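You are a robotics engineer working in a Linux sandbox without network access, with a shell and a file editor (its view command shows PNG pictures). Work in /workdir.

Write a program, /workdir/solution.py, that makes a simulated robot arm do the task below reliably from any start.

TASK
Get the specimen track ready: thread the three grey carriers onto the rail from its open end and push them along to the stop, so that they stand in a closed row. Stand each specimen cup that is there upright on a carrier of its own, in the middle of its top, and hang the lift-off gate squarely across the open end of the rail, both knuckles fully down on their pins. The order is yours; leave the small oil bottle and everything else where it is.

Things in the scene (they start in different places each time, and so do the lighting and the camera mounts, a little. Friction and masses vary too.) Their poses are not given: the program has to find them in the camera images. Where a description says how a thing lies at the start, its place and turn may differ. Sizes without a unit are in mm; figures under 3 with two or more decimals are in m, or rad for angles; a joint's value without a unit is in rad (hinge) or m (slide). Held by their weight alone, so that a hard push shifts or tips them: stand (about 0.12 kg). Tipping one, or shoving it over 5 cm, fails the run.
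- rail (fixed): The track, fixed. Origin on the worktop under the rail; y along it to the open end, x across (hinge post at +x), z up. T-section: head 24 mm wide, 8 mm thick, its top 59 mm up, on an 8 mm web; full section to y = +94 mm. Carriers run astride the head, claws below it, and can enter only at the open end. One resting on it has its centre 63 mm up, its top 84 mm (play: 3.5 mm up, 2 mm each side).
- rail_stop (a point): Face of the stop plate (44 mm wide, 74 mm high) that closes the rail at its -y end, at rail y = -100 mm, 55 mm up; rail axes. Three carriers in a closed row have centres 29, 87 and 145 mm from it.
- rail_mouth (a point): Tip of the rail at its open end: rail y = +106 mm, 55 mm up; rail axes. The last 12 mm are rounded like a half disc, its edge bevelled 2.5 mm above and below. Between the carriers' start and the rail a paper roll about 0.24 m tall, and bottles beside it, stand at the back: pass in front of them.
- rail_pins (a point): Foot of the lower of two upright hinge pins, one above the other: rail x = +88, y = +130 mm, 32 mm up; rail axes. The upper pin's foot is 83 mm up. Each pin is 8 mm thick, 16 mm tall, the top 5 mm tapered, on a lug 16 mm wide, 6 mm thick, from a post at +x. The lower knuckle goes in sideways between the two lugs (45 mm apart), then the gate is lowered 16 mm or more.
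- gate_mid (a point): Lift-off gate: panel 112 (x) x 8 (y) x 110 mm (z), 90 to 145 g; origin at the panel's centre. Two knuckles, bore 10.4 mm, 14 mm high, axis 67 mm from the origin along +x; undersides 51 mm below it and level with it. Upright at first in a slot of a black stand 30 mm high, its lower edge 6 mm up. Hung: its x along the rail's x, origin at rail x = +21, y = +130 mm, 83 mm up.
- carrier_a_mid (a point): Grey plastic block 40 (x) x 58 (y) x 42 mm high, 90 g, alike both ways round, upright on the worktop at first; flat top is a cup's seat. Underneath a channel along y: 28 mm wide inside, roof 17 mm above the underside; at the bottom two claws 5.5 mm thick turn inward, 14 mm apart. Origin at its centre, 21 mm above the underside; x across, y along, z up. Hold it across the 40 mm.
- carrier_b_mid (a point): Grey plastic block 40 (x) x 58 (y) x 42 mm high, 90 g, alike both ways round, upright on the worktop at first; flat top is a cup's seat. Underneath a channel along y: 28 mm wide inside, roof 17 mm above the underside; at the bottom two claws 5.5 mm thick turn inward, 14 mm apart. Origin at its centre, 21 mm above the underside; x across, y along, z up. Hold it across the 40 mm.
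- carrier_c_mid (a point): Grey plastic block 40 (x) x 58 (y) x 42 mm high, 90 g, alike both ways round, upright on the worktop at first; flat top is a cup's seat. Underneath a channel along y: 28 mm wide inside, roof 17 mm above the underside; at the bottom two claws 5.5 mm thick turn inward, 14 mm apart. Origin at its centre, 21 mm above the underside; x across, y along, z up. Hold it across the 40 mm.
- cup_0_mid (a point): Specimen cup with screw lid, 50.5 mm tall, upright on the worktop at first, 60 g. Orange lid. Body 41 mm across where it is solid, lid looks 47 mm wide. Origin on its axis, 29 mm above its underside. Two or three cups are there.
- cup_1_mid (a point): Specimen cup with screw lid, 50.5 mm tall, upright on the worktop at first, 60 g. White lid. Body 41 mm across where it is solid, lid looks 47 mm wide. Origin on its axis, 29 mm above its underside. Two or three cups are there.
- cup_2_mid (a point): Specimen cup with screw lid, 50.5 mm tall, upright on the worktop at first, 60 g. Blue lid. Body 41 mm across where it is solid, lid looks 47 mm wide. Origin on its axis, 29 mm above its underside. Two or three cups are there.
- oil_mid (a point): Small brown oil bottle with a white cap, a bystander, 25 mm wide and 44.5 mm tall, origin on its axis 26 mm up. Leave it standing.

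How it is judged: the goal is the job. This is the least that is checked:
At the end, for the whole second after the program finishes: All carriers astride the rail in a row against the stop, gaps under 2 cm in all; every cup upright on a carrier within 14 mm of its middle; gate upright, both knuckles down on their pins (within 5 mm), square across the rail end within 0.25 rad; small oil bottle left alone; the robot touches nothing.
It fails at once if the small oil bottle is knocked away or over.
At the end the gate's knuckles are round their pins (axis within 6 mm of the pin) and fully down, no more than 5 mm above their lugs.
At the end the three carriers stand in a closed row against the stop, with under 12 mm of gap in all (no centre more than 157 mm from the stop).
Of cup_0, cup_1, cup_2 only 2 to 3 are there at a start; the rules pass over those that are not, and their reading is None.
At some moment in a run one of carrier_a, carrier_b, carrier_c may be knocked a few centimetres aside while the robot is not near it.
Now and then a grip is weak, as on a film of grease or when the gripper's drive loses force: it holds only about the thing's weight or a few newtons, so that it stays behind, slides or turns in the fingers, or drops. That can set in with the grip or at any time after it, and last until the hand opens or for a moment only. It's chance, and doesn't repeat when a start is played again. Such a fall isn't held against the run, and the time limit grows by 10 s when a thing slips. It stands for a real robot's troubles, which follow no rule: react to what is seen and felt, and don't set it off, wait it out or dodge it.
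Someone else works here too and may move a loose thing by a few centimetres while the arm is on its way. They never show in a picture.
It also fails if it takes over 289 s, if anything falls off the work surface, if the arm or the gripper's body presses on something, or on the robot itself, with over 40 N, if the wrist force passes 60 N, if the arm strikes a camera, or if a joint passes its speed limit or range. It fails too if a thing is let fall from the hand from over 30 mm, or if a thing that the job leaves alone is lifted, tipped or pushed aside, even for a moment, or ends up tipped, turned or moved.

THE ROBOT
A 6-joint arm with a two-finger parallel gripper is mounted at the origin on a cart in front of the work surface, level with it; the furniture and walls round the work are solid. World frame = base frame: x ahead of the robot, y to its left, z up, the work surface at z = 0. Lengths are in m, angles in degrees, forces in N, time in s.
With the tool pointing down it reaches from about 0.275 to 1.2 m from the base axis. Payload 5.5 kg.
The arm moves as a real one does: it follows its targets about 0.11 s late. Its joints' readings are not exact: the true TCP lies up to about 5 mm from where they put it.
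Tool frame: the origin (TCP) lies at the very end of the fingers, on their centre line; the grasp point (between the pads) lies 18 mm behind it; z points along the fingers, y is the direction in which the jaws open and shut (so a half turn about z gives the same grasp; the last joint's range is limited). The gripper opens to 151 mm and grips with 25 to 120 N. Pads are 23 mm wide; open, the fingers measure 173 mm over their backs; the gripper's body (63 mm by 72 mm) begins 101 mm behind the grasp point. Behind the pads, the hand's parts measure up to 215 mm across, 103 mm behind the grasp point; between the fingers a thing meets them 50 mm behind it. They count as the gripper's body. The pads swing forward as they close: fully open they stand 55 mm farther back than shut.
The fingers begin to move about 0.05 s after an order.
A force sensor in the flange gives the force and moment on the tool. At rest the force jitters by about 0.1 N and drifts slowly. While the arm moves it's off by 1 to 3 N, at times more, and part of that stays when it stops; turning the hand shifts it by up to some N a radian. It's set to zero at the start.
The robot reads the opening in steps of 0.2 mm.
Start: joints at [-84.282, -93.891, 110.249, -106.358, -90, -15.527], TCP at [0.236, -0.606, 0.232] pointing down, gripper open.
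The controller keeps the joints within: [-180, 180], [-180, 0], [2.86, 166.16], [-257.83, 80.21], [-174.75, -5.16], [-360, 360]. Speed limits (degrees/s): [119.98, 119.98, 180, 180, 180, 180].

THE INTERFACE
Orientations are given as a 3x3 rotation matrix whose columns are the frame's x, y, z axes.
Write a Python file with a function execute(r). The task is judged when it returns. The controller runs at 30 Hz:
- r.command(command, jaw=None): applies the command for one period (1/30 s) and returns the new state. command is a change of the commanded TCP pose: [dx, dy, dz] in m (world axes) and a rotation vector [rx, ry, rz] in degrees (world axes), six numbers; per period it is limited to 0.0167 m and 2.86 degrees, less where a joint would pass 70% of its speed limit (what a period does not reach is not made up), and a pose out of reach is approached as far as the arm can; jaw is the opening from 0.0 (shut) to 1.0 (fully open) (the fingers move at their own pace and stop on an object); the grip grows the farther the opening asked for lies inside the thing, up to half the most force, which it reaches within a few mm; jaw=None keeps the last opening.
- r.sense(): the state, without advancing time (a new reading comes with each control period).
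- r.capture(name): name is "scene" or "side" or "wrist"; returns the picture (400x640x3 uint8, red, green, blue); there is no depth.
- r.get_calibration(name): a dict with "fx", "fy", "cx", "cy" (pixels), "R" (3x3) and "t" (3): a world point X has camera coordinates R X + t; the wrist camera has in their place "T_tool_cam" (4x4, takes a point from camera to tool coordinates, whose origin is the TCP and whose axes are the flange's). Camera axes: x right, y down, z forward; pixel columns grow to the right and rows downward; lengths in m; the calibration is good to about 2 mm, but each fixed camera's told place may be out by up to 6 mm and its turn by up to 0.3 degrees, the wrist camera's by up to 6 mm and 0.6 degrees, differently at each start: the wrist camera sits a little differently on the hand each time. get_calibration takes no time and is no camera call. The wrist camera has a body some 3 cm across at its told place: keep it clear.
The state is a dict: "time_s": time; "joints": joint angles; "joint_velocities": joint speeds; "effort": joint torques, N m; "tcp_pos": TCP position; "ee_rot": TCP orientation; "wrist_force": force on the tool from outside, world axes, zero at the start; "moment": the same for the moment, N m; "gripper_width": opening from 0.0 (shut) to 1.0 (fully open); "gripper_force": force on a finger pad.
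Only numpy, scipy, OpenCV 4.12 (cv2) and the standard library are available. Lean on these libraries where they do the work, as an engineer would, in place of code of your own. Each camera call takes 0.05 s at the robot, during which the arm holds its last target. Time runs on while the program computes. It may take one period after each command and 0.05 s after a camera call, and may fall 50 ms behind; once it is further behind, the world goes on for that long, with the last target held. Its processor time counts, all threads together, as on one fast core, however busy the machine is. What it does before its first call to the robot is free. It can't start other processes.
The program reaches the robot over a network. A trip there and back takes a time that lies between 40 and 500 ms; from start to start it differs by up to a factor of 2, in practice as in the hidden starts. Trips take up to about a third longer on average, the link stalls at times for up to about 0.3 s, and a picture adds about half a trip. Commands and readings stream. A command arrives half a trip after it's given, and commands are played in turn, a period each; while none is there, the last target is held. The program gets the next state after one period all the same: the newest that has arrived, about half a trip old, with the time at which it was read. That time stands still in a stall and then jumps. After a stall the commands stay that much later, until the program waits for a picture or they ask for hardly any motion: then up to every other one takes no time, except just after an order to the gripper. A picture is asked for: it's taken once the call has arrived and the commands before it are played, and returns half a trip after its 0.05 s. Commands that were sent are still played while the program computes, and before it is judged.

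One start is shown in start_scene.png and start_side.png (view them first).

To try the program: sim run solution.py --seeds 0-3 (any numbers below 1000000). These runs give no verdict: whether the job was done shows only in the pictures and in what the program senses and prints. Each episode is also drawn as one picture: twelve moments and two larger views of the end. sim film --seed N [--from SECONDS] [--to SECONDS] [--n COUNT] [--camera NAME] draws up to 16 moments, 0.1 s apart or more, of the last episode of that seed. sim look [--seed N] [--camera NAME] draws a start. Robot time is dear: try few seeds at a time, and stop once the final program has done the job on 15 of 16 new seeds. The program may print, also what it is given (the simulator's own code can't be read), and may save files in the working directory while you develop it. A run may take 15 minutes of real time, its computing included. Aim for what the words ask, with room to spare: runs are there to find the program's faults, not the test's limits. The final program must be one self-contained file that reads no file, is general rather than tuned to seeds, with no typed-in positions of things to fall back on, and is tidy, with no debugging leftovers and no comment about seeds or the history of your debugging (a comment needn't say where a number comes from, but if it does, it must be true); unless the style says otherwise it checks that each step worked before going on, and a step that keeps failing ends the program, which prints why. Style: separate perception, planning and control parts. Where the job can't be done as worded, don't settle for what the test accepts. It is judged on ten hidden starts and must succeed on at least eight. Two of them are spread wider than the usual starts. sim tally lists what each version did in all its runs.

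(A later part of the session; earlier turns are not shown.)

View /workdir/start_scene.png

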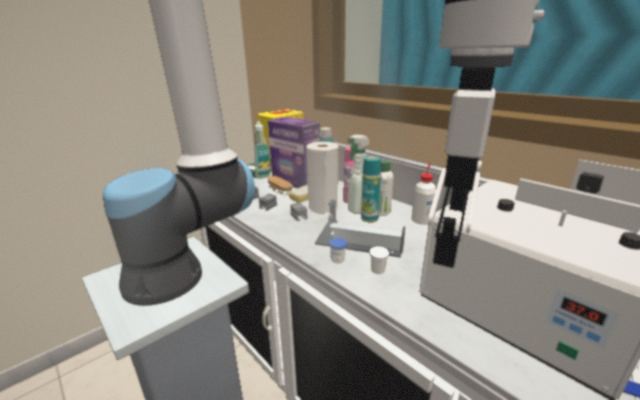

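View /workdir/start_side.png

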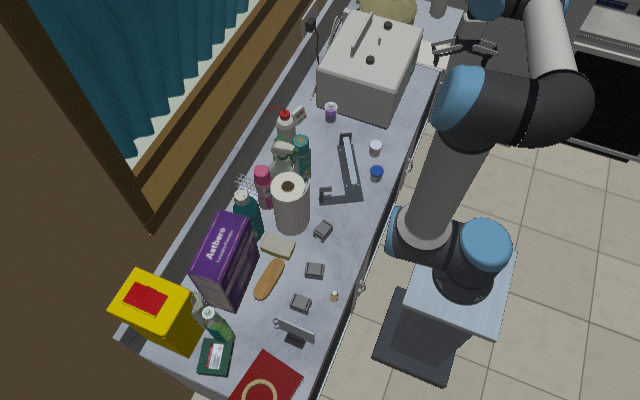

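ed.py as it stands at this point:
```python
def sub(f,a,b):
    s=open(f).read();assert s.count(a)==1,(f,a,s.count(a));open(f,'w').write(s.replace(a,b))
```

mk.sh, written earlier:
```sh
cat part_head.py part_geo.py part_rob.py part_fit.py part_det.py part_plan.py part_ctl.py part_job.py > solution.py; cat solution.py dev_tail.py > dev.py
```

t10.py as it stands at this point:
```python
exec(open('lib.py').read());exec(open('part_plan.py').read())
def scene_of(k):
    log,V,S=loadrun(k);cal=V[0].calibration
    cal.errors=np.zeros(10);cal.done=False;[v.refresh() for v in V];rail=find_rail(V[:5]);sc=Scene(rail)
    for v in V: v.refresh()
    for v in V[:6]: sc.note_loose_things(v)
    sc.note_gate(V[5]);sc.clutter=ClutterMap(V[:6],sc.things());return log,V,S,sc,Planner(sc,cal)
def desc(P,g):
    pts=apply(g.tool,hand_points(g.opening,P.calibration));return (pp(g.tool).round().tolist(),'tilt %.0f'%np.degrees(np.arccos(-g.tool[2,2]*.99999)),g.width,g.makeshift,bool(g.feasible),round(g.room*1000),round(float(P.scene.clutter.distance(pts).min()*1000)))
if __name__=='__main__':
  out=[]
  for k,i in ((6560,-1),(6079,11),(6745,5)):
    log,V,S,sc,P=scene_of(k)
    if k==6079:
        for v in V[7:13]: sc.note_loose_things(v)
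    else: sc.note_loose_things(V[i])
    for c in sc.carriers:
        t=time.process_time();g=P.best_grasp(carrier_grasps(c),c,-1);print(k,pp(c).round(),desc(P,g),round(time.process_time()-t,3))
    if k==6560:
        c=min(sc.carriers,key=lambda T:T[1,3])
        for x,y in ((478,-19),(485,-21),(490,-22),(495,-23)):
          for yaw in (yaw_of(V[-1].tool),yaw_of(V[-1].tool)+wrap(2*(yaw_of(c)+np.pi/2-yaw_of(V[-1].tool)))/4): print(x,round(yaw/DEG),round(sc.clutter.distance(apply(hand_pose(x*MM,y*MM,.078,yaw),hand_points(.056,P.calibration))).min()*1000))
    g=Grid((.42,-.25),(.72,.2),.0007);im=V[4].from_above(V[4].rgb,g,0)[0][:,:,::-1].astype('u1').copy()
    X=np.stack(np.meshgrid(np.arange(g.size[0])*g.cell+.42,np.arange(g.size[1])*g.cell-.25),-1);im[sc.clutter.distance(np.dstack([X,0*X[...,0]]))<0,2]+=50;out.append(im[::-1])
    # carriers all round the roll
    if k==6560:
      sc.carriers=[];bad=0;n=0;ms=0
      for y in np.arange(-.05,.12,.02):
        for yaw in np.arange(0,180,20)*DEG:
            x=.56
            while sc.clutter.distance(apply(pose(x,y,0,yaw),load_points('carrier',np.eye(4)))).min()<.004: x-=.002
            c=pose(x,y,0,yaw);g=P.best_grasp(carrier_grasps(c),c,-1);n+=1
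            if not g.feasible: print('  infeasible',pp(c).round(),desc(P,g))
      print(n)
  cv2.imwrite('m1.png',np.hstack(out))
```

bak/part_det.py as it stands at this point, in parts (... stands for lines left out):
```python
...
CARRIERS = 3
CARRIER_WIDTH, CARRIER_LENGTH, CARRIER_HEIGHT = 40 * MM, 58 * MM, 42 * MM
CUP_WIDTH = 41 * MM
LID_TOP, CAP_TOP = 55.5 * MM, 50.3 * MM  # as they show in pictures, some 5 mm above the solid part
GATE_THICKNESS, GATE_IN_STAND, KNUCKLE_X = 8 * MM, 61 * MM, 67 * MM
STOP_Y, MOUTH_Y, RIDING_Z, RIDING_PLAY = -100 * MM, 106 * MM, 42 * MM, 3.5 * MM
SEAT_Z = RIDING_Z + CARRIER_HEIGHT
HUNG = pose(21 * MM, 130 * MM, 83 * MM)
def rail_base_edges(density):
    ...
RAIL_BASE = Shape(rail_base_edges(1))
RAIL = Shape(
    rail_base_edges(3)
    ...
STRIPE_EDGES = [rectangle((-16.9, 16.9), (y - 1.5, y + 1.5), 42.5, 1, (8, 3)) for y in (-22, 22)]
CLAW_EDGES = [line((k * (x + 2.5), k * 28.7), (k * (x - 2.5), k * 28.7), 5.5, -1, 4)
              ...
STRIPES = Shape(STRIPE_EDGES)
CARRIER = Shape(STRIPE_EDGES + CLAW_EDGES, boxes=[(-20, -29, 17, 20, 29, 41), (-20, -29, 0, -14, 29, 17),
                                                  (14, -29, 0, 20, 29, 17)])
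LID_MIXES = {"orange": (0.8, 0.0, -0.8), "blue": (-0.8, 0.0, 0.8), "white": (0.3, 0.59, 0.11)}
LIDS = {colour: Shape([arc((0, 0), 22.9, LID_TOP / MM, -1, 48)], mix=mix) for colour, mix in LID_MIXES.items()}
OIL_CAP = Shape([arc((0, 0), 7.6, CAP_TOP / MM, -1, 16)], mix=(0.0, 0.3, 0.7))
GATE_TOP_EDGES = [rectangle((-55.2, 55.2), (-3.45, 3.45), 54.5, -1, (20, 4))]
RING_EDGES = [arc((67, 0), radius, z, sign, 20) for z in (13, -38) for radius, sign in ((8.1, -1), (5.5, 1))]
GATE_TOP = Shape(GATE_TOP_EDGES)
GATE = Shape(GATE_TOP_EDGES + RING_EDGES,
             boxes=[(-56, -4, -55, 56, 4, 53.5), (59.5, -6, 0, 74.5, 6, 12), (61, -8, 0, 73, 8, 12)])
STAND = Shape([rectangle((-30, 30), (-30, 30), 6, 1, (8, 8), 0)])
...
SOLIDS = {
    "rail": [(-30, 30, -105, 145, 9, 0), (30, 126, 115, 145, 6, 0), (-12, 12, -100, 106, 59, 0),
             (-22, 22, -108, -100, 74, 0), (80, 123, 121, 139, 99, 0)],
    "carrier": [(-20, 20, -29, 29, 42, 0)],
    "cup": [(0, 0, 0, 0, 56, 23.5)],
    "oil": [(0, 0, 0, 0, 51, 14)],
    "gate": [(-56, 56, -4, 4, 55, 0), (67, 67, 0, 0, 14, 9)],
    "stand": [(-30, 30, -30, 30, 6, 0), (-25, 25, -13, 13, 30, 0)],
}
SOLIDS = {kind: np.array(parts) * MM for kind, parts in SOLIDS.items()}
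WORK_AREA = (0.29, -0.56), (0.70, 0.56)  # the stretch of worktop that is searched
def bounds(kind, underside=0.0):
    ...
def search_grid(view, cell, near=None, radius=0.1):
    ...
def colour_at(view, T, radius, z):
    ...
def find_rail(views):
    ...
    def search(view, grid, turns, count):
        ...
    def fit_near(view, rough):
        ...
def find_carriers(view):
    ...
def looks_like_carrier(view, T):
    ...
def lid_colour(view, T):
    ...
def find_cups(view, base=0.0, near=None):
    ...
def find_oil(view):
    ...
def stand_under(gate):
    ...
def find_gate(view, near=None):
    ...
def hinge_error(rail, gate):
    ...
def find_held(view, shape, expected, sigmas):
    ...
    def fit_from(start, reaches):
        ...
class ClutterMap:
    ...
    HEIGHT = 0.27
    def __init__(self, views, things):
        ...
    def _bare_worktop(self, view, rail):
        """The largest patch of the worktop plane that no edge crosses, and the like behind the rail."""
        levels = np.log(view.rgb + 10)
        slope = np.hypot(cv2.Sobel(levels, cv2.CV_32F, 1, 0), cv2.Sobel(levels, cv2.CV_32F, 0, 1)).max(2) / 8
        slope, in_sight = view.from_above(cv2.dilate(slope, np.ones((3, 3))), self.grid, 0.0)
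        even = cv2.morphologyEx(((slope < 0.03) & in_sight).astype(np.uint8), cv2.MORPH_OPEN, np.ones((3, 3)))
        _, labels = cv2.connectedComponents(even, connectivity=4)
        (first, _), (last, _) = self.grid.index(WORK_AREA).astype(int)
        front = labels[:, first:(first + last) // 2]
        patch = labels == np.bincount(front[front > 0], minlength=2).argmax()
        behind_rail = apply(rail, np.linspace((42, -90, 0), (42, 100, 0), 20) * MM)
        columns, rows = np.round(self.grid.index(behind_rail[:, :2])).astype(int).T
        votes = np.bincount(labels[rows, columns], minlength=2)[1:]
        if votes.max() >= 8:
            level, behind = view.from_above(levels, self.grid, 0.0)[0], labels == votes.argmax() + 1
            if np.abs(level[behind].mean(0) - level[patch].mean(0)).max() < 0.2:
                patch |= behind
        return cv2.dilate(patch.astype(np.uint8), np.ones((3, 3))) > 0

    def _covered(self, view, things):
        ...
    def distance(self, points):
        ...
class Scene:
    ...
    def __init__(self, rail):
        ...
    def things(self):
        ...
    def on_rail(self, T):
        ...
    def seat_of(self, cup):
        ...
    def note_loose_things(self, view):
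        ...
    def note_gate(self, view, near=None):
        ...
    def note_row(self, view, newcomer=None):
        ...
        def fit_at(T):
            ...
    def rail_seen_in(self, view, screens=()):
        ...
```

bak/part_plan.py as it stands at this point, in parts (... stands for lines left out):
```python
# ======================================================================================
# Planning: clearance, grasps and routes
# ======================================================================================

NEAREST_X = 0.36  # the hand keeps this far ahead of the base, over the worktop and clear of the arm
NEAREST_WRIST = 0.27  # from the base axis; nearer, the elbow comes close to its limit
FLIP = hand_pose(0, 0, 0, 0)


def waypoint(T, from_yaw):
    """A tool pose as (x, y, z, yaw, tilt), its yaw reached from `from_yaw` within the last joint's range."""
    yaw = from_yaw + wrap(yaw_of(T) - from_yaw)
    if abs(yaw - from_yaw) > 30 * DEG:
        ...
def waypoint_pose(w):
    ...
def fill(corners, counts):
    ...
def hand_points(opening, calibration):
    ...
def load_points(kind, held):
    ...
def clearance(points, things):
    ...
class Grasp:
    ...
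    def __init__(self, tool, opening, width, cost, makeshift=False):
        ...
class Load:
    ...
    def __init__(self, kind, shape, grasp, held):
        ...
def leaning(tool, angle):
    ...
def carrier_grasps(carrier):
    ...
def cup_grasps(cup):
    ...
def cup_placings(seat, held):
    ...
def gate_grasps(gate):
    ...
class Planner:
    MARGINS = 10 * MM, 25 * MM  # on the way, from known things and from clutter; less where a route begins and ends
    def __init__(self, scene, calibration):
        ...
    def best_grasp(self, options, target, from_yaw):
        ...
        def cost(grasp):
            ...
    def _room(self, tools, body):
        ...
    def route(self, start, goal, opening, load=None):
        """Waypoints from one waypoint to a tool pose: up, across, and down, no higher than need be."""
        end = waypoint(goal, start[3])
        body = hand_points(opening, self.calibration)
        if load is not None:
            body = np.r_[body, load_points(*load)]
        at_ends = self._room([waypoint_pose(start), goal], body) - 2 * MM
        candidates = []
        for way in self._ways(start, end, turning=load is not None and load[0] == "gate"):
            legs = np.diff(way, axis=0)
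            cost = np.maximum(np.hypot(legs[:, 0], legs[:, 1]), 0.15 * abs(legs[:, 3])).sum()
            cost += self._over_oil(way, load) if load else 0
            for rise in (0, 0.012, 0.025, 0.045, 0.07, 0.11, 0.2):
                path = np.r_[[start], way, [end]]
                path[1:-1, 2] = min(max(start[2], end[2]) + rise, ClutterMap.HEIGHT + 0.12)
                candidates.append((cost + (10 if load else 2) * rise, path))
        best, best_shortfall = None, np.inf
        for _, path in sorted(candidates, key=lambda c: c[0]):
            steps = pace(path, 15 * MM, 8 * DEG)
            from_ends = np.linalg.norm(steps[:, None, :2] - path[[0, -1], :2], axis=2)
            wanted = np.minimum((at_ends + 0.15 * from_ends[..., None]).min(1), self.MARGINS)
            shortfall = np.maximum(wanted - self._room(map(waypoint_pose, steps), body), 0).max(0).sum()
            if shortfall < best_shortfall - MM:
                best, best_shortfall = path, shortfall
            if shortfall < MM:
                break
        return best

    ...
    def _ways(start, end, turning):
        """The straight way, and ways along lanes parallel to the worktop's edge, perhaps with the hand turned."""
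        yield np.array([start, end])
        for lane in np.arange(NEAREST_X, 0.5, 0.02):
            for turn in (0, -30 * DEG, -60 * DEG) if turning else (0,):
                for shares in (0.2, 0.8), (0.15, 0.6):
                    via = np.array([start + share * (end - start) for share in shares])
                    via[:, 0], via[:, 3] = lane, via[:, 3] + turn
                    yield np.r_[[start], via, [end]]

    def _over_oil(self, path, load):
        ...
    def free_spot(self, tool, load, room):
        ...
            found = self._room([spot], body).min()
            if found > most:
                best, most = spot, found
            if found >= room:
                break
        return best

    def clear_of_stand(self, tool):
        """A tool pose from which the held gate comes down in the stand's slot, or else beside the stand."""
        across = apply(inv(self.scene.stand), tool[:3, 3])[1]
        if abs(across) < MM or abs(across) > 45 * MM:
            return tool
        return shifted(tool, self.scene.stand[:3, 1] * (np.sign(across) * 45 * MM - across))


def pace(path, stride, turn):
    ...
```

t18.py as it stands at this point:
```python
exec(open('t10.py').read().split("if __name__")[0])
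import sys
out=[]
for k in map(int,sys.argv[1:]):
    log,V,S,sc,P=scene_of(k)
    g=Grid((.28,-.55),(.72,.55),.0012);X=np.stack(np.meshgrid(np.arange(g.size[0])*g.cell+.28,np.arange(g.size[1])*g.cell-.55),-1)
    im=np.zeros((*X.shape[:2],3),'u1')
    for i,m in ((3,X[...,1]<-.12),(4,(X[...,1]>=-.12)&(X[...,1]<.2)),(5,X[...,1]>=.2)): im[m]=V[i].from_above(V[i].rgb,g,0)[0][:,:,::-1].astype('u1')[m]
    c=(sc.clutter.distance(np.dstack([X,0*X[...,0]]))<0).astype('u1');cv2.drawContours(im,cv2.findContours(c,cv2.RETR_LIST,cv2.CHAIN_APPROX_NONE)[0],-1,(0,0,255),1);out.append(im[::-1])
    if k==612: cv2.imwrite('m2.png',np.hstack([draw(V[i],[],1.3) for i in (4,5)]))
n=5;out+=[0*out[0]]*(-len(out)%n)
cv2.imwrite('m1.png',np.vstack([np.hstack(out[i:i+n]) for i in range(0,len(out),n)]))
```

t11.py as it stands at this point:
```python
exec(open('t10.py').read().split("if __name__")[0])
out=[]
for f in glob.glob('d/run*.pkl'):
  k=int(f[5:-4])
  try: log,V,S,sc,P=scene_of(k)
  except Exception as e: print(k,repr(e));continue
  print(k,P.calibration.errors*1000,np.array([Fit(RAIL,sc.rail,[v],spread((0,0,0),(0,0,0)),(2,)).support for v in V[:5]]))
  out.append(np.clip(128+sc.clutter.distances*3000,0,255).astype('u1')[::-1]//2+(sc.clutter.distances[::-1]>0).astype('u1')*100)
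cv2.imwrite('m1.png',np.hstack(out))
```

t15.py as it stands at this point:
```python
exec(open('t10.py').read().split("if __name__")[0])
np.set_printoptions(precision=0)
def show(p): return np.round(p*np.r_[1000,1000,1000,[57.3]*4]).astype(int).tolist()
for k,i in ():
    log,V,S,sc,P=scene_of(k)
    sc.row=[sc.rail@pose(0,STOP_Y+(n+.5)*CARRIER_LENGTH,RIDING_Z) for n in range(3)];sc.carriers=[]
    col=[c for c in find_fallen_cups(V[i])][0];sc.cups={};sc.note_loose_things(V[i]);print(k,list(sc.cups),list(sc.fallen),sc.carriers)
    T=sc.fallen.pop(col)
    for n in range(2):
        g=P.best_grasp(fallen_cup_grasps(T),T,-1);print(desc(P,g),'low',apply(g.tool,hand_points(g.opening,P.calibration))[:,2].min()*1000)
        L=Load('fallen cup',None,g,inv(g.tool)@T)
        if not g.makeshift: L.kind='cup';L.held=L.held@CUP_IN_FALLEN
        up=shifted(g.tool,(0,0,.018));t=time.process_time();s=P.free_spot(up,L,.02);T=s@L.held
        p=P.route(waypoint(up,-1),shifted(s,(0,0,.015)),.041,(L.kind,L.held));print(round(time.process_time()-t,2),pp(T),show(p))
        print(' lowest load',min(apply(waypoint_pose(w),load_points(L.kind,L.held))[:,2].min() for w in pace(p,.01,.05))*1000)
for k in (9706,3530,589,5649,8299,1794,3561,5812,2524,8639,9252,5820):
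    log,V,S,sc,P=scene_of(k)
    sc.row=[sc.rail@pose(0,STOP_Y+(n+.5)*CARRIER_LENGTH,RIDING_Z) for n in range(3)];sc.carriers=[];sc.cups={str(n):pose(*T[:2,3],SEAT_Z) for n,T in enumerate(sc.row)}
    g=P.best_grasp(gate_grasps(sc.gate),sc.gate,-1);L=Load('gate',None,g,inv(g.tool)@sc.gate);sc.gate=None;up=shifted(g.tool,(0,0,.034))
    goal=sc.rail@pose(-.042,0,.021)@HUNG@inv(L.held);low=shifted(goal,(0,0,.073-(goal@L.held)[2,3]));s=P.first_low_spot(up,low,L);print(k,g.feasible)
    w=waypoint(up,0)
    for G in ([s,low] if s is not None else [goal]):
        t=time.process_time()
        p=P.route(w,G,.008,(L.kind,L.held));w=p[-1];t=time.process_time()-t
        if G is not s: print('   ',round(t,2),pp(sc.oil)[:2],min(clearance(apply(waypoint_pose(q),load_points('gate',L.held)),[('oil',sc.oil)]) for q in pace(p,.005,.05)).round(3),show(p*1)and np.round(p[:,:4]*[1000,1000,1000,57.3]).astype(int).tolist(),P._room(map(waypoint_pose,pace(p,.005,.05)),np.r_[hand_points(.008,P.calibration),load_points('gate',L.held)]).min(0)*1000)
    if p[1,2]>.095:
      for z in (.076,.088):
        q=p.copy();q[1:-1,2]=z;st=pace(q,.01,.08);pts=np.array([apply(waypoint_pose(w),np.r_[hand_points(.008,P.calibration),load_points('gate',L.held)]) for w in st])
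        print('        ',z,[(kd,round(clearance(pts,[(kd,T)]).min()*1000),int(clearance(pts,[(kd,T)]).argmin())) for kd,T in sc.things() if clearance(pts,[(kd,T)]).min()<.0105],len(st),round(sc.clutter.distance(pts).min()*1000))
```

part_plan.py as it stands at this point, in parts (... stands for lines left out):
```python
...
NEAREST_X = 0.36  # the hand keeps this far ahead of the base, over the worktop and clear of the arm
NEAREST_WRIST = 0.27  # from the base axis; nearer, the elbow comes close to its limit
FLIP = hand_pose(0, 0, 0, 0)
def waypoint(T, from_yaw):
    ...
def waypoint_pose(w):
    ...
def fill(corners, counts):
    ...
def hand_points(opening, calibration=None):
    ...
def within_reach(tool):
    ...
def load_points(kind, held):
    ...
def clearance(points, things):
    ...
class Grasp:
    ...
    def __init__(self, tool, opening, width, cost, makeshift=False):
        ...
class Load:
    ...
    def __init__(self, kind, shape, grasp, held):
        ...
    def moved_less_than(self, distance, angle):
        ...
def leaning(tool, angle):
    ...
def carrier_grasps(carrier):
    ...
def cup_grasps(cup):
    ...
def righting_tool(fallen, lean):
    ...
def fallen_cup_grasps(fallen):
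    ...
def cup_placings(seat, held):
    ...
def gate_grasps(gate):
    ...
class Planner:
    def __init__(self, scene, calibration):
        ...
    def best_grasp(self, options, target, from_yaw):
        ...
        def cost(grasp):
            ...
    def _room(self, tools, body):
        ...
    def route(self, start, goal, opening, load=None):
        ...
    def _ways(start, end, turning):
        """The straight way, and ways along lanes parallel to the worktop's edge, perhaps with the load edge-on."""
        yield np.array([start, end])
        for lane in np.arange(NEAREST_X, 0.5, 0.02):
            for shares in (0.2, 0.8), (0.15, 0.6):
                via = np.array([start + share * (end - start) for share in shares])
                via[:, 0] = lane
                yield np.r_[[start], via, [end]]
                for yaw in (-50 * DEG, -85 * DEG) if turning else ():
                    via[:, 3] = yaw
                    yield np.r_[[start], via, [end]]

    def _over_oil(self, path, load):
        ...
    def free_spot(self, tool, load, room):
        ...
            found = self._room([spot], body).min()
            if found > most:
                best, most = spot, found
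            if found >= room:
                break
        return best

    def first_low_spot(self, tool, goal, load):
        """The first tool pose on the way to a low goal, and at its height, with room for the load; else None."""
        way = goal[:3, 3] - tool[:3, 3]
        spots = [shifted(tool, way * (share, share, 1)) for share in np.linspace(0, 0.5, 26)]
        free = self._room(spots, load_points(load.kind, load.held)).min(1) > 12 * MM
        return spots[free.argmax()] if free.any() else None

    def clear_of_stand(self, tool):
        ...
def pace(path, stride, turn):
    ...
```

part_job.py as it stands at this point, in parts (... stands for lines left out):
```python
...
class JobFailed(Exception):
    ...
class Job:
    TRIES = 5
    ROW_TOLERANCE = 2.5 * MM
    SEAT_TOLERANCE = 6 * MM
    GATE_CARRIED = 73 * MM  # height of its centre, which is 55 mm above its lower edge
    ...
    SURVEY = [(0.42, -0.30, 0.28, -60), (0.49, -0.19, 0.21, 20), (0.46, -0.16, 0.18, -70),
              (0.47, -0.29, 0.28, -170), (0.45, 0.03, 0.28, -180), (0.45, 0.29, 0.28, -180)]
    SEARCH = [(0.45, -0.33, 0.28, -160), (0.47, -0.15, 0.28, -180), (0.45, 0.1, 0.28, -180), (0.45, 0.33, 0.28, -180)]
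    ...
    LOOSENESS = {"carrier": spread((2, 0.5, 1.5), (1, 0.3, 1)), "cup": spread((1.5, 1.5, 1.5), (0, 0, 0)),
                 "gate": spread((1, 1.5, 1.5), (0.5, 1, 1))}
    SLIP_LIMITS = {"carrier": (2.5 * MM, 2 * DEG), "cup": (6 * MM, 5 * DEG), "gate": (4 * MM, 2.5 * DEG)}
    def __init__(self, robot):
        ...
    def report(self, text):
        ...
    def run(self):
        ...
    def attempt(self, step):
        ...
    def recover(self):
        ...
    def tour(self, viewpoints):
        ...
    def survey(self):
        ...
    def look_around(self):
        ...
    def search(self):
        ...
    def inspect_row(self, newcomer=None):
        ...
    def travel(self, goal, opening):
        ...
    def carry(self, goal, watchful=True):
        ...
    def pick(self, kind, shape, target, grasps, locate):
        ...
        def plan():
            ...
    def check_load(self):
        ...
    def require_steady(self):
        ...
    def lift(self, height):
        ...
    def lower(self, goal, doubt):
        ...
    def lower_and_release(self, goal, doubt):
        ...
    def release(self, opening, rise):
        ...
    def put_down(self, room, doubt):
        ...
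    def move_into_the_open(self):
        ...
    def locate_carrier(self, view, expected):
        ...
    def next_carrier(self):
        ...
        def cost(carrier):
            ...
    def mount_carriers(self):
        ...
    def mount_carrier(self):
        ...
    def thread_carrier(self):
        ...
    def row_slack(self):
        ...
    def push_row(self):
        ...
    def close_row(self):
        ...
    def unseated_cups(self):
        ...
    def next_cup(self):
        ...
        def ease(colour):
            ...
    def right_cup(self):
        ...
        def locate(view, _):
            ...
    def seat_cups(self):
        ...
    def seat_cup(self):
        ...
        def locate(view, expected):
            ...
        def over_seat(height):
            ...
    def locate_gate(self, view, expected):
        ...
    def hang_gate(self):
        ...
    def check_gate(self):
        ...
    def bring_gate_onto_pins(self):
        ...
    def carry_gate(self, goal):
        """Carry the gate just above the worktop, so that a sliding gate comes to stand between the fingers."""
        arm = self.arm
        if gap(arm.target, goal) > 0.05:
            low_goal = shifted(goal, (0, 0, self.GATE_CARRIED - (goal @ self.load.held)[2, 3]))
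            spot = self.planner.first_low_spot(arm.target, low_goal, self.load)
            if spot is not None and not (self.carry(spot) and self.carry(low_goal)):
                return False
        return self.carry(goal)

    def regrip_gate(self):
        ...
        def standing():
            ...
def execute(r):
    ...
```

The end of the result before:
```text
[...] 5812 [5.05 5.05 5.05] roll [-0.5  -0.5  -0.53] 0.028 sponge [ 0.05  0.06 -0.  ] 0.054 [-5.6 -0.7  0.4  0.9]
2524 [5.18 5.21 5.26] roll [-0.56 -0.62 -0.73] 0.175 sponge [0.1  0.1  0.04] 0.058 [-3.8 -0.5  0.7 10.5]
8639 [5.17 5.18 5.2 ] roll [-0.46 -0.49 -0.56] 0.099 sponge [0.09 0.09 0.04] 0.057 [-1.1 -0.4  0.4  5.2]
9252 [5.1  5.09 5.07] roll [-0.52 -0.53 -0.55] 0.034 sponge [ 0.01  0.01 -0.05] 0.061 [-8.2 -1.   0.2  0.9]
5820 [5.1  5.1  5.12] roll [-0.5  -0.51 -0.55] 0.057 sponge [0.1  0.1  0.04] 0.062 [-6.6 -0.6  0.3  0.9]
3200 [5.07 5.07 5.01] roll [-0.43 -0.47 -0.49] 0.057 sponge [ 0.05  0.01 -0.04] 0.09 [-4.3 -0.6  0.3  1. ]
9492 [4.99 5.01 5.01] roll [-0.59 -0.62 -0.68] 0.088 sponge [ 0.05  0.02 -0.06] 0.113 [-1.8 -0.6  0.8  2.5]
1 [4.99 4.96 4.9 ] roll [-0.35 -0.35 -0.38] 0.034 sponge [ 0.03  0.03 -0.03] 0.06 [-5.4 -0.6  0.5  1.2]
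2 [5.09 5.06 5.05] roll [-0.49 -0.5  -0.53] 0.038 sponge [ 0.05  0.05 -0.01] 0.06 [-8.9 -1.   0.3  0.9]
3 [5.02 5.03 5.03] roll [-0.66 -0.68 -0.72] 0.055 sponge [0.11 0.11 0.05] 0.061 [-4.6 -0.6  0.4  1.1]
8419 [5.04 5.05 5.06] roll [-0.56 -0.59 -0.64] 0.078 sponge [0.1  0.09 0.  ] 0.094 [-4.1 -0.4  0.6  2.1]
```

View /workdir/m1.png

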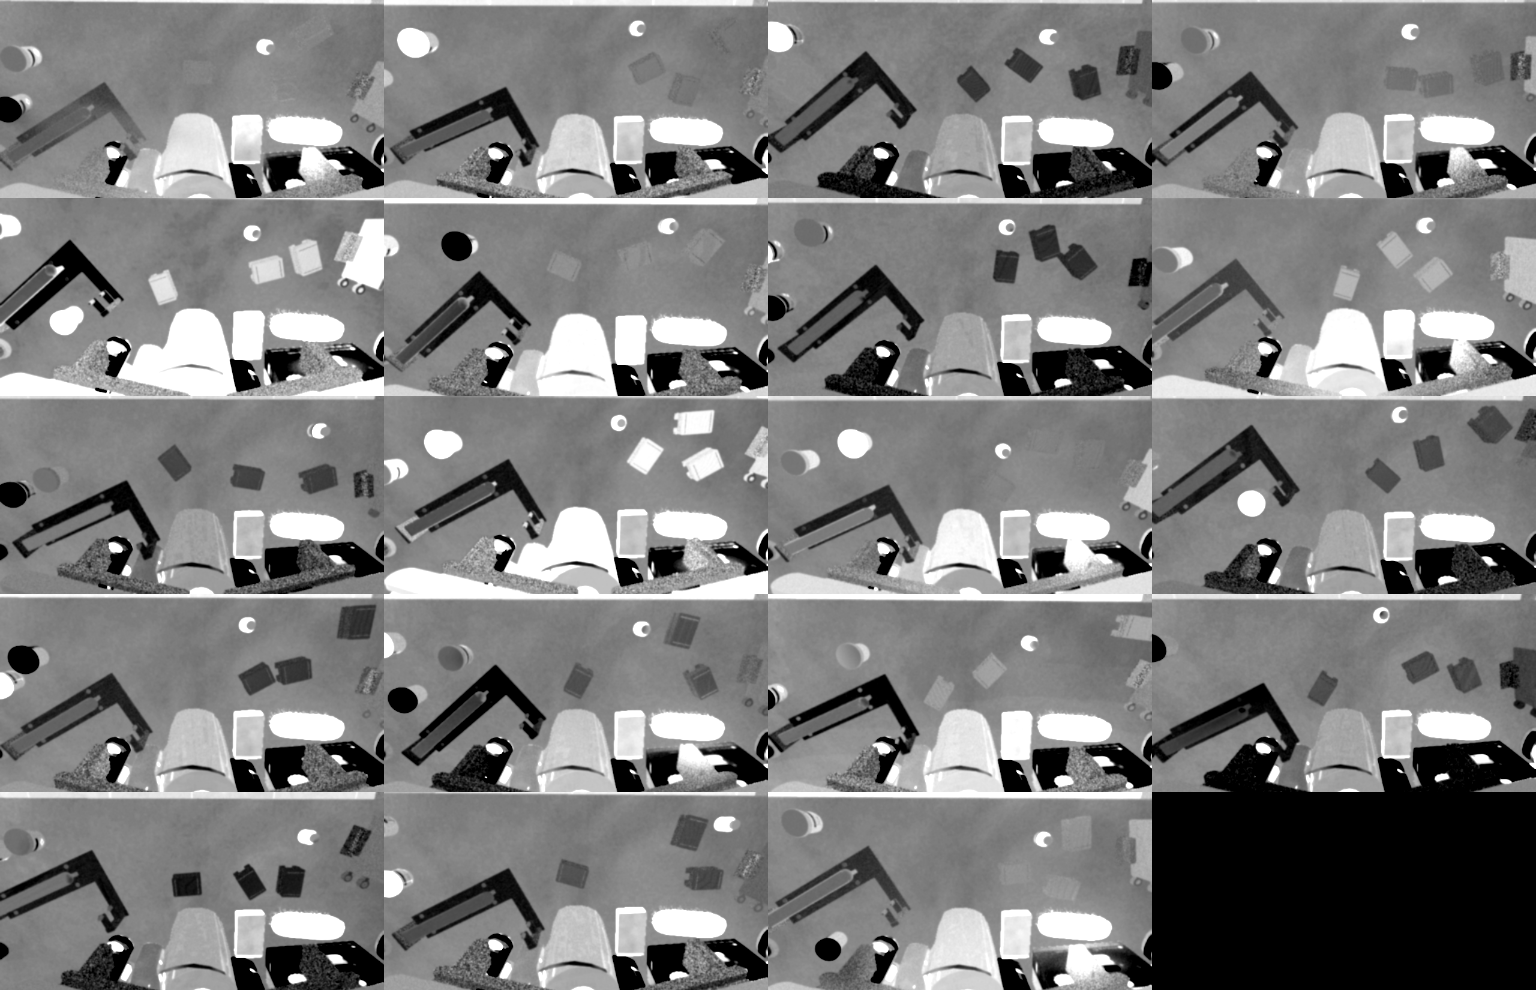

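```bash
cd /workdir && python3 - <<'E'
from ed import sub
D='part_det.py';P='part_plan.py'
sub(D,'''        """The largest patch of the worktop plane that no edge crosses, and the like behind the rail."""''','''        """The largest patch of the worktop plane with one hue and no edge, and the like behind the rail."""''')
sub(D,'''        even = cv2.morphologyEx(((slope < 0.03) & in_sight).astype(np.uint8), cv2.MORPH_OPEN, np.ones((3, 3)))
        _, labels = cv2.connectedComponents(even, connectivity=4)
        (first, _), (last, _) = self.grid.index(WORK_AREA).astype(int)
        front = labels[:, first:(first + last) // 2]
''','''        level = view.from_above(cv2.GaussianBlur(levels, (0, 0), 1), self.grid, 0.0)[0]
        (first, _), (last, _) = self.grid.index(WORK_AREA).astype(int)
        front_half = np.s_[:, first:(first + last) // 2]
        even = (slope < 0.03) & in_sight
        hue = level[..., 1:] - level[..., :1]
        even &= np.abs(hue - np.median(hue[front_half][even[front_half]], 0)).max(2) < 0.035
        even = cv2.morphologyEx(even.astype(np.uint8), cv2.MORPH_OPEN, np.ones((3, 3)))
        _, labels = cv2.connectedComponents(even, connectivity=4)
        front = labels[front_half]
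''')
sub(D,'''            level, behind = view.from_above(levels, self.grid, 0.0)[0], labels == votes.argmax() + 1
''','''            behind = labels == votes.argmax() + 1
''')
sub(P,'''            cost += self._over_oil(way, load) if load else 0
''','''            cost += self._over_oil(way, load) if load else 0
            if kind == "gate":  # carried broadside it sweeps a wide lane, and tips if it touches anything
                yaws = way[:-1, 3] + legs[:, 3] / 2
                cost += np.abs(legs[:, 1] * np.cos(yaws) - legs[:, 0] * np.sin(yaws)).sum()
''')
E
sh mk.sh; python3 t18.py 612 9706 3530 589 5649 8299 1794 3561 5812 2524; sed -i 's/^for k in (9706,/for k in (612,9706,/' t15.py; python3 t15.py | grep -v True | cut -c1-180; cat > t20.py <<'E'
exec(open('t10.py').read().split("if __name__")[0])
pts=np.array([(.535,.03,0),(.55,.145,0),(.56,.25,0),(.61,-.15,0),(.5,-.5,0),(.45,.5,0),(.42,.1,0),(.4,-.35,0),(.56,-.25,0),(.45,.35,0)])
for f in sorted(glob.glob('d/run*.pkl')):
    log,V,S,sc,P=scene_of(int(f[5:-4]));print(f,(sc.clutter.distance(pts)*1000).round())
E
python3 t20.py
```

View /workdir/m1.png

```text
    0.21 [389. 161.] 0.031 [[474, 106, 76, -14], [474, 106, 88, -14], [440, 65, 88, -7], [440, -59, 88, 13], [476, -169, 88, 31], [476, -169, 76, 31]] [9. 8.]
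    0.19 [352. 141.] 0.06 [[463, 363, 76, -7], [463, 363, 88, -7], [440, 288, 88, -85], [440, 65, 88, -85], [482, -133, 88, 24], [482, -133, 76, 24]] [ 9. 14.]
    0.24 [370. 185.] 0.062 [[417, 321, 76, 5], [417, 321, 88, 5], [460, 222, 88, -85], [460, -75, 88, -85], [415, -174, 88, 37], [415, -174, 76, 37]] [ 9. 13.]
    0.24 [362. 147.] 0.07 [[430, 345, 76, 13], [430, 345, 88, 13], [460, 241, 88, -85], [460, -72, 88, -85], [454, -176, 88, 35], [454, -176, 76, 35]] [ 9. 20.]
    0.19 [372. 132.] 0.04 [[404, 293, 76, -11], [404, 293, 88, -11], [440, 189, 88, -85], [440, -122, 88, -85], [402, -226, 88, 37], [402, -226, 76, 37]] [ 9. 20.]
    0.26 [351. 193.] 0.081 [[456, 364, 76, -7], [456, 364, 88, -7], [460, 255, 88, -85], [460, -71, 88, -85], [452, -179, 88, 39], [452, -179, 76, 39]] [9. 5.]
    0.25 [353. 107.] 0.079 [[441, 356, 76, 4], [441, 356, 88, 4], [460, 253, 88, -85], [460, -57, 88, -85], [442, -160, 88, 37], [442, -160, 76, 37]] [ 9. 18.]
    0.25 [360. 174.] 0.072 [[437, 308, 76, 13], [437, 308, 88, 13], [460, 206, 88, -85], [460, -99, 88, -85], [436, -200, 88, 33], [436, -200, 76, 33]] [9. 8.]
    0.98 [367. 256.] 0.012 [[473, 347, 76, 16], [473, 347, 121, 16], [400, 251, 121, 18], [400, -36, 121, 23], [480, -132, 121, 24], [480, -132, 76, 24]] [ 9. 23.]
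         0.076 [('rail', 9, 55), ('oil', -13, 12)] 56 14
         0.088 [('rail', 9, 59), ('oil', -13, 14)] 60 24
    0.04 [356.  97.] 0.04 [[403, 354, 76, -21], [403, 354, 76, -21], [440, 282, 76, -85], [440, 65, 76, -85], [440, -127, 76, 28], [440, -127, 76, 28]] [ 9. 21.]
    0.13 [403. 105.] 0.029 [[459, 347, 76, -15], [459, 347, 88, -15], [460, 250, 88, -85], [460, -43, 88, -85], [487, -140, 88, 24], [487, -140, 76, 24]] [ 9. 12.]
    0.24 [338. 124.] 0.034 [[363, 348, 76, -16], [363, 348, 88, -16], [400, 246, 88, -85], [400, -61, 88, -85], [372, -163, 88, 33], [372, -163, 76, 33]] [ 9. 54.]
    0.04 [359. 123.] 0.067 [[473, 397, 98, -8], [473, 397, 107, -8], [460, 315, 107, -85], [460, 67, 107, -85], [466, -154, 107, 29], [466, -154, 107, 29]] [10.  9.]
         0.076 [('rail', 9, 65), ('stand', -12, 4)] 75 5
         0.088 [('rail', 10, 62), ('stand', 0, 1)] 71 9
d/run1.pkl [ -6. -18. -24. -12. -24. -40. 122. 131.  89. 104.]
d/run1794.pkl [ -6. -18. -22. -12. -24. -38. 123. 132.  91. 101.]
d/run2.pkl [ -6. -18. -22. -12. -24. -38. 123. 131.  92. 102.]
d/run2524.pkl [ -7. -18. -22. -12. -24. -39. 123. 132.  89. 103.]
d/run3.pkl [ -8. -18. -24. -12. -24. -40. 122. 132.  90. 101.]
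d/run3200.pkl [ -6. -18. -24. -12. -24. -39. 122. 132.  90. 101.]
d/run3530.pkl [ -6. -18. -24. -12. -24. -39. 123. 132.  90. 103.]
d/run3561.pkl [ -6. -18. -24. -12. -24. -39. 121. 132.  90. 103.]
d/run5649.pkl [ -6. -18. -22. -12. -24. -39. 123. 132.  91. 104.]
d/run5812.pkl [ -7. -18. -22. -12. -24. -40. 122. 132.  89. 103.]
d/run5820.pkl [ -6. -18. -24. -12. -24. -39. 122. 132.  90. 104.]
d/run589.pkl [ -7. -18. -24. -12. -24. -39. 122. 132.  91. 103.]
d/run6079.pkl [ -8. -18. -24. -12. -24. -40. 122. 132.  90. 101.]
d/run612.pkl [ -3. -18. -21. -12. -24. -40. 123. 132.  89. 104.]
d/run6560.pkl [ -6. -18. -24. -12. -24. -40. 122. 131.  89. 104.]
d/run6745.pkl [ -6. -18. -22. -12. -24. -38. 123. 131.  92. 102.]
d/run8299.pkl [ -6. -18. -22. -12. -24. -39. 123. 132.  91. 101.]
d/run8419.pkl [ -8. -18. -24. -12. -24. -39. 121. 131.  91. 103.]
d/run8639.pkl [ -8. -18. -21. -12. -24. -40. 121. 130.  89. 101.]
d/run9252.pkl [ -6. -18. -22. -12. -24. -39. 123. 132.  90. 104.]
d/run9492.pkl [ -6. -18. -24. -12. -24. -33. 122. 132.  91. 103.]
d/run9706.pkl [ -6. -18. -23. -12. -24. -42. 122. 132.  89. 103.]
```

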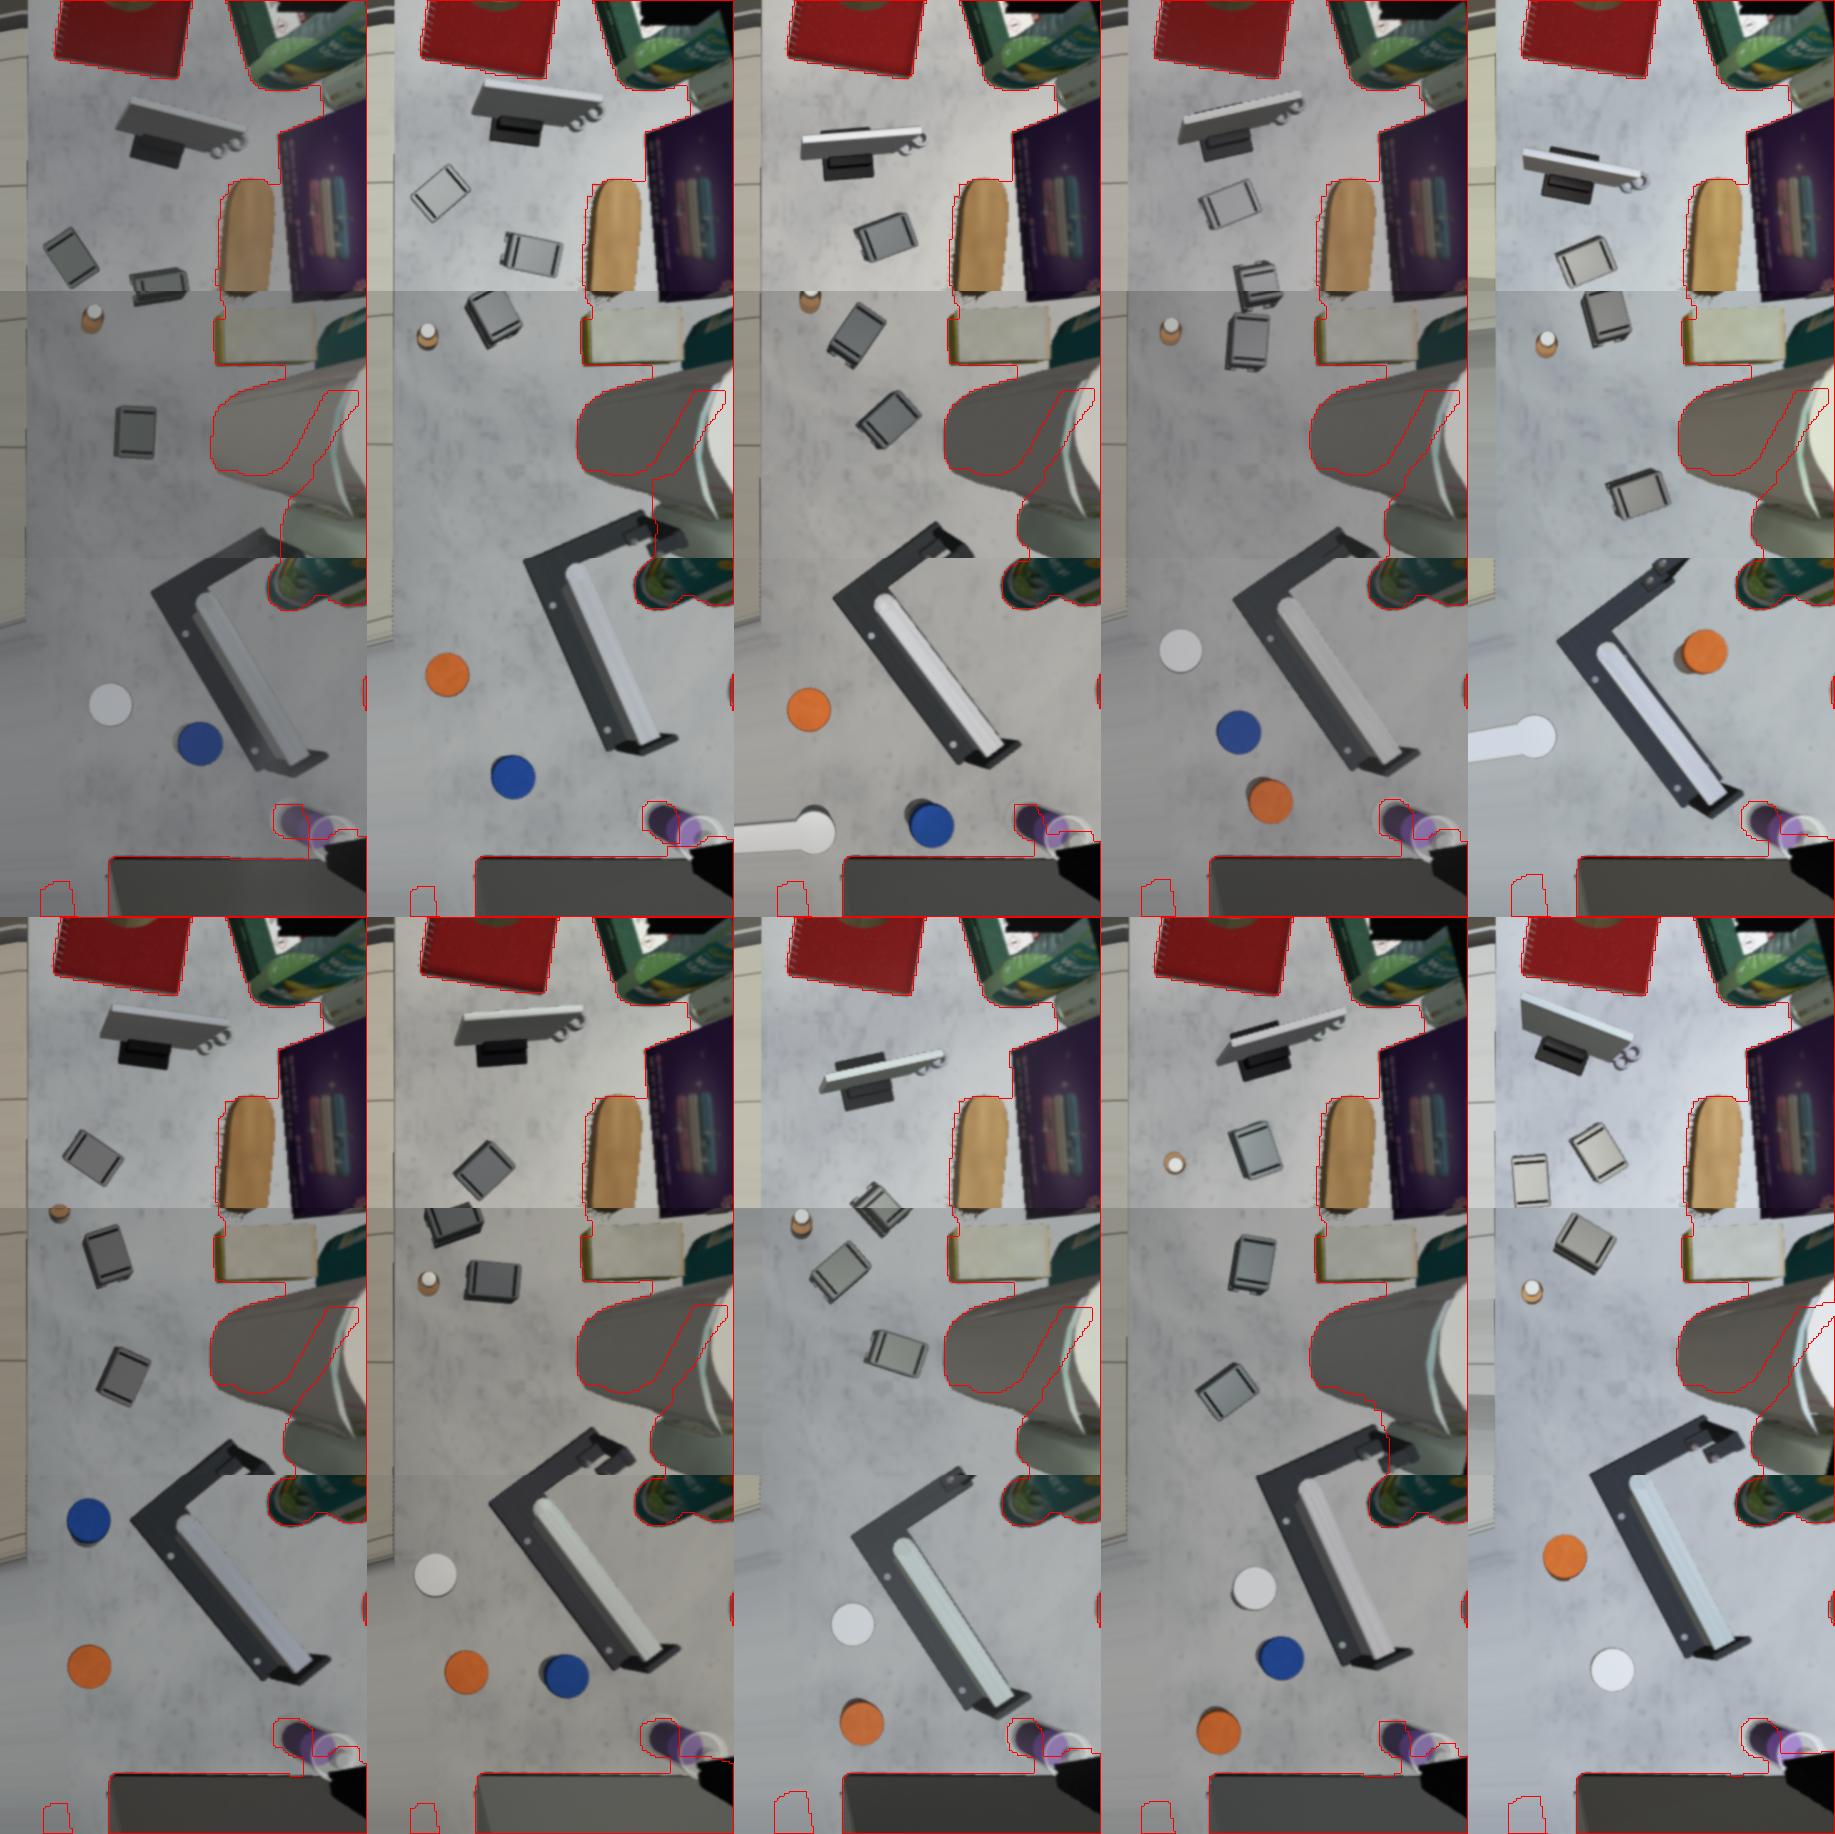

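```bash
cd /workdir && python3 - <<'E'
from ed import sub
P='part_plan.py';J='part_job.py'
a=open(P).read();i=a.index('    def first_low_spot');j=a.index('    def clear_of_stand')
a=a[:i]+'''    def lane_entry(self, goal, load):
        """A roomy tool pose just past the stand, as low as the goal, with the held gate edge-on; or None."""
        stand = self.scene.stand
        steps = np.sign(goal[1, 3] - stand[1, 3]) * np.array([0.11, 0.13, 0.15])
        spots = [hand_pose(lane, stand[1, 3] + step, goal[2, 3], EDGE_ON) for step in steps for lane in LANES]
        body = np.r_[hand_points(GATE_THICKNESS, self.calibration), load_points(load.kind, load.held)]
        rooms = self._room(spots, body).min(1)
        best = np.argmax(np.minimum(rooms, 30 * MM) - 0.1 * np.array([gap(spot, stand) for spot in spots]))
        return spots[best] if rooms[best] > 12 * MM else None

'''+a[j:]
open(P,'w').write(a)
sub(P,'for lane in np.arange(NEAREST_X, 0.5, 0.02):','for lane in LANES:')
sub(P,'(-50 * DEG, -85 * DEG)','(-50 * DEG, EDGE_ON)')
sub(P,'''FLIP = hand_pose''','''LANES = np.arange(NEAREST_X, 0.5, 0.02)  # x of the ways along the worktop that are considered
EDGE_ON = -85 * DEG  # the yaw at which a held gate points along them
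FLIP = hand_pose''')
sub(J,'''        if gap(arm.target, goal) > 0.05:
            low_goal = shifted(goal, (0, 0, self.GATE_CARRIED - (goal @ self.load.held)[2, 3]))
            spot = self.planner.first_low_spot(arm.target, low_goal, self.load)
            if spot is not None and not (self.carry(spot) and self.carry(low_goal)):
                return False
        return self.carry(goal)
''','''        low_goal = shifted(goal, (0, 0, self.GATE_CARRIED - (goal @ self.load.held)[2, 3]))
        entry = self.planner.lane_entry(low_goal, self.load) if gap(arm.target, self.scene.stand) < 0.1 else None
        stops = [entry, low_goal if gap(arm.target, goal) > 0.05 else None, goal]
        return all(self.carry(stop) for stop in stops if stop is not None)
''')
s=open('t15.py').read().replace('P.first_low_spot(up,low,L)','P.lane_entry(low,L)').replace('if G is not s: ','');s=s[:s.index('    if p[1,2]>.095')]
open('t15.py','w').write(s)
E
sh mk.sh; python3 t15.py | cut -c1-200
```

```text
612 True
    0.02 [389. 161.] 0.033 [[472, 382, 98, -14], [472, 382, 98, -14], [440, 360, 98, -28], [440, 294, 98, -71], [420, 272, 98, -85], [420, 272, 76, -85]] [10. 28.]
    0.12 [389. 161.] 0.03 [[420, 272, 76, -85], [420, 272, 88, -85], [460, 206, 88, -85], [460, 8, 88, -85], [476, -169, 88, 31], [476, -169, 76, 31]] [ 9. 20.]
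9706 True
    0.02 [352. 141.] 0.079 [[461, 406, 98, -7], [461, 406, 98, -7], [420, 384, 98, -23], [420, 318, 98, -69], [400, 296, 98, -85], [400, 296, 76, -85]] [10.  9.]
    0.02 [352. 141.] 0.04 [[400, 296, 76, -85], [400, 296, 76, -85], [420, 232, 76, -85], [420, 39, 76, -85], [482, -133, 76, 24], [482, -133, 76, 24]] [ 9. 27.]
3530 True
    0.02 [370. 185.] 0.032 [[417, 364, 98, 5], [417, 364, 98, 5], [400, 345, 98, -9], [400, 286, 98, -49], [420, 234, 98, -85], [420, 234, 76, -85]] [10. 27.]
    0.81 [370. 185.] 0.012 [[420, 234, 76, -85], [420, 234, 121, -85], [400, 152, 121, -61], [400, -92, 121, 13], [415, -174, 121, 37], [415, -174, 76, 37]] [ 9. 50.]
589 True
    0.02 [362. 147.] 0.045 [[428, 390, 98, 13], [428, 390, 98, 13], [360, 368, 98, -6], [360, 302, 98, -65], [360, 280, 98, -85], [360, 280, 76, -85]] [10. 25.]
    0.24 [362. 147.] 0.021 [[360, 280, 76, -85], [360, 280, 88, -85], [420, 212, 88, -85], [420, 6, 88, -85], [454, -176, 88, 35], [454, -176, 76, 35]] [ 9. 35.]
5649 True
    0.02 [372. 132.] 0.031 [[404, 338, 98, -11], [404, 338, 98, -11], [400, 318, 98, -22], [400, 260, 98, -55], [420, 208, 98, -85], [420, 208, 76, -85]] [10. 30.]
    0.86 [372. 132.] 0.012 [[420, 208, 76, -85], [420, 208, 121, -85], [360, 143, 121, -67], [360, -52, 121, -12], [402, -226, 121, 37], [402, -226, 76, 37]] [ 9. 64.]
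8299 True
    0.02 [351. 193.] 0.037 [[456, 398, 98, -7], [456, 398, 98, -7], [420, 376, 98, -23], [420, 310, 98, -69], [400, 288, 98, -85], [400, 288, 76, -85]] [10. 20.]
    0.3 [351. 193.] 0.021 [[400, 288, 76, -85], [400, 288, 76, -85], [400, 218, 76, -85], [400, 8, 76, -85], [452, -179, 76, 39], [452, -179, 76, 39]] [ 9. 44.]
1794 True
    0.02 [353. 107.] 0.097 [[441, 401, 98, 4], [441, 401, 98, 4], [400, 379, 98, -13], [400, 313, 98, -67], [380, 291, 98, -85], [380, 291, 76, -85]] [10. 15.]
    0.12 [353. 107.] 0.019 [[380, 291, 76, -85], [380, 291, 76, -85], [400, 223, 76, -85], [400, 20, 76, -85], [442, -160, 76, 37], [442, -160, 76, 37]] [ 9. 53.]
3561 True
    0.02 [360. 174.] 0.062 [[437, 352, 98, 13], [437, 352, 98, 13], [420, 332, 98, -2], [420, 274, 98, -46], [440, 221, 98, -85], [440, 221, 76, -85]] [10. 30.]
    0.19 [360. 174.] 0.032 [[440, 221, 76, -85], [440, 221, 76, -85], [420, 158, 76, -85], [420, -32, 76, -85], [436, -200, 76, 33], [436, -200, 76, 33]] [ 9. 51.]
5812 True
    0.02 [367. 256.] 0.064 [[472, 388, 98, 16], [472, 388, 98, 16], [440, 369, 98, 1], [440, 310, 98, -44], [460, 258, 98, -85], [460, 258, 76, -85]] [10. 21.]
    0.02 [367. 256.] 0.065 [[460, 258, 76, -85], [460, 258, 76, -85], [460, 199, 76, -85], [460, 24, 76, -85], [480, -132, 76, 24], [480, -132, 76, 24]] [ 9. 22.]
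2524 True
    0.02 [356.  97.] 0.101 [[399, 396, 98, -21], [399, 396, 98, -21], [380, 379, 98, -31], [380, 330, 98, -59], [360, 286, 98, -85], [360, 286, 76, -85]] [10. 27.]
    0.03 [356.  97.] 0.033 [[360, 286, 76, -85], [360, 286, 76, -85], [420, 224, 76, -85], [420, 38, 76, -85], [440, -127, 76, 28], [440, -127, 76, 28]] [ 9. 38.]
8639 True
    0.02 [403. 105.] 0.087 [[457, 389, 98, -15], [457, 389, 98, -15], [420, 367, 98, -29], [420, 302, 98, -71], [400, 280, 98, -85], [400, 280, 76, -85]] [10. 24.]
    0.03 [403. 105.] 0.029 [[400, 280, 76, -85], [400, 280, 76, -85], [460, 217, 76, -85], [460, 28, 76, -85], [487, -140, 76, 24], [487, -140, 76, 24]] [ 9. 19.]
9252 True
    0.02 [338. 124.] 0.053 [[363, 392, 98, -16], [363, 392, 98, -16], [360, 373, 98, -26], [360, 314, 98, -57], [360, 263, 98, -85], [360, 263, 76, -85]] [10. 38.]
    0.2 [338. 124.] 0.039 [[360, 263, 76, -85], [360, 263, 88, -85], [420, 177, 88, -85], [420, -78, 88, -85], [372, -163, 88, 33], [372, -163, 76, 33]] [ 9. 69.]
5820 True
    0.02 [359. 123.] 0.107 [[473, 397, 98, -8], [473, 397, 98, -8], [440, 378, 98, -19], [440, 320, 98, -54], [460, 268, 98, -85], [460, 268, 76, -85]] [10.  9.]
    0.12 [359. 123.] 0.073 [[460, 268, 76, -85], [460, 268, 76, -85], [460, 204, 76, -85], [460, 15, 76, -85], [466, -154, 76, 29], [466, -154, 76, 29]] [ 9. 26.]
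```

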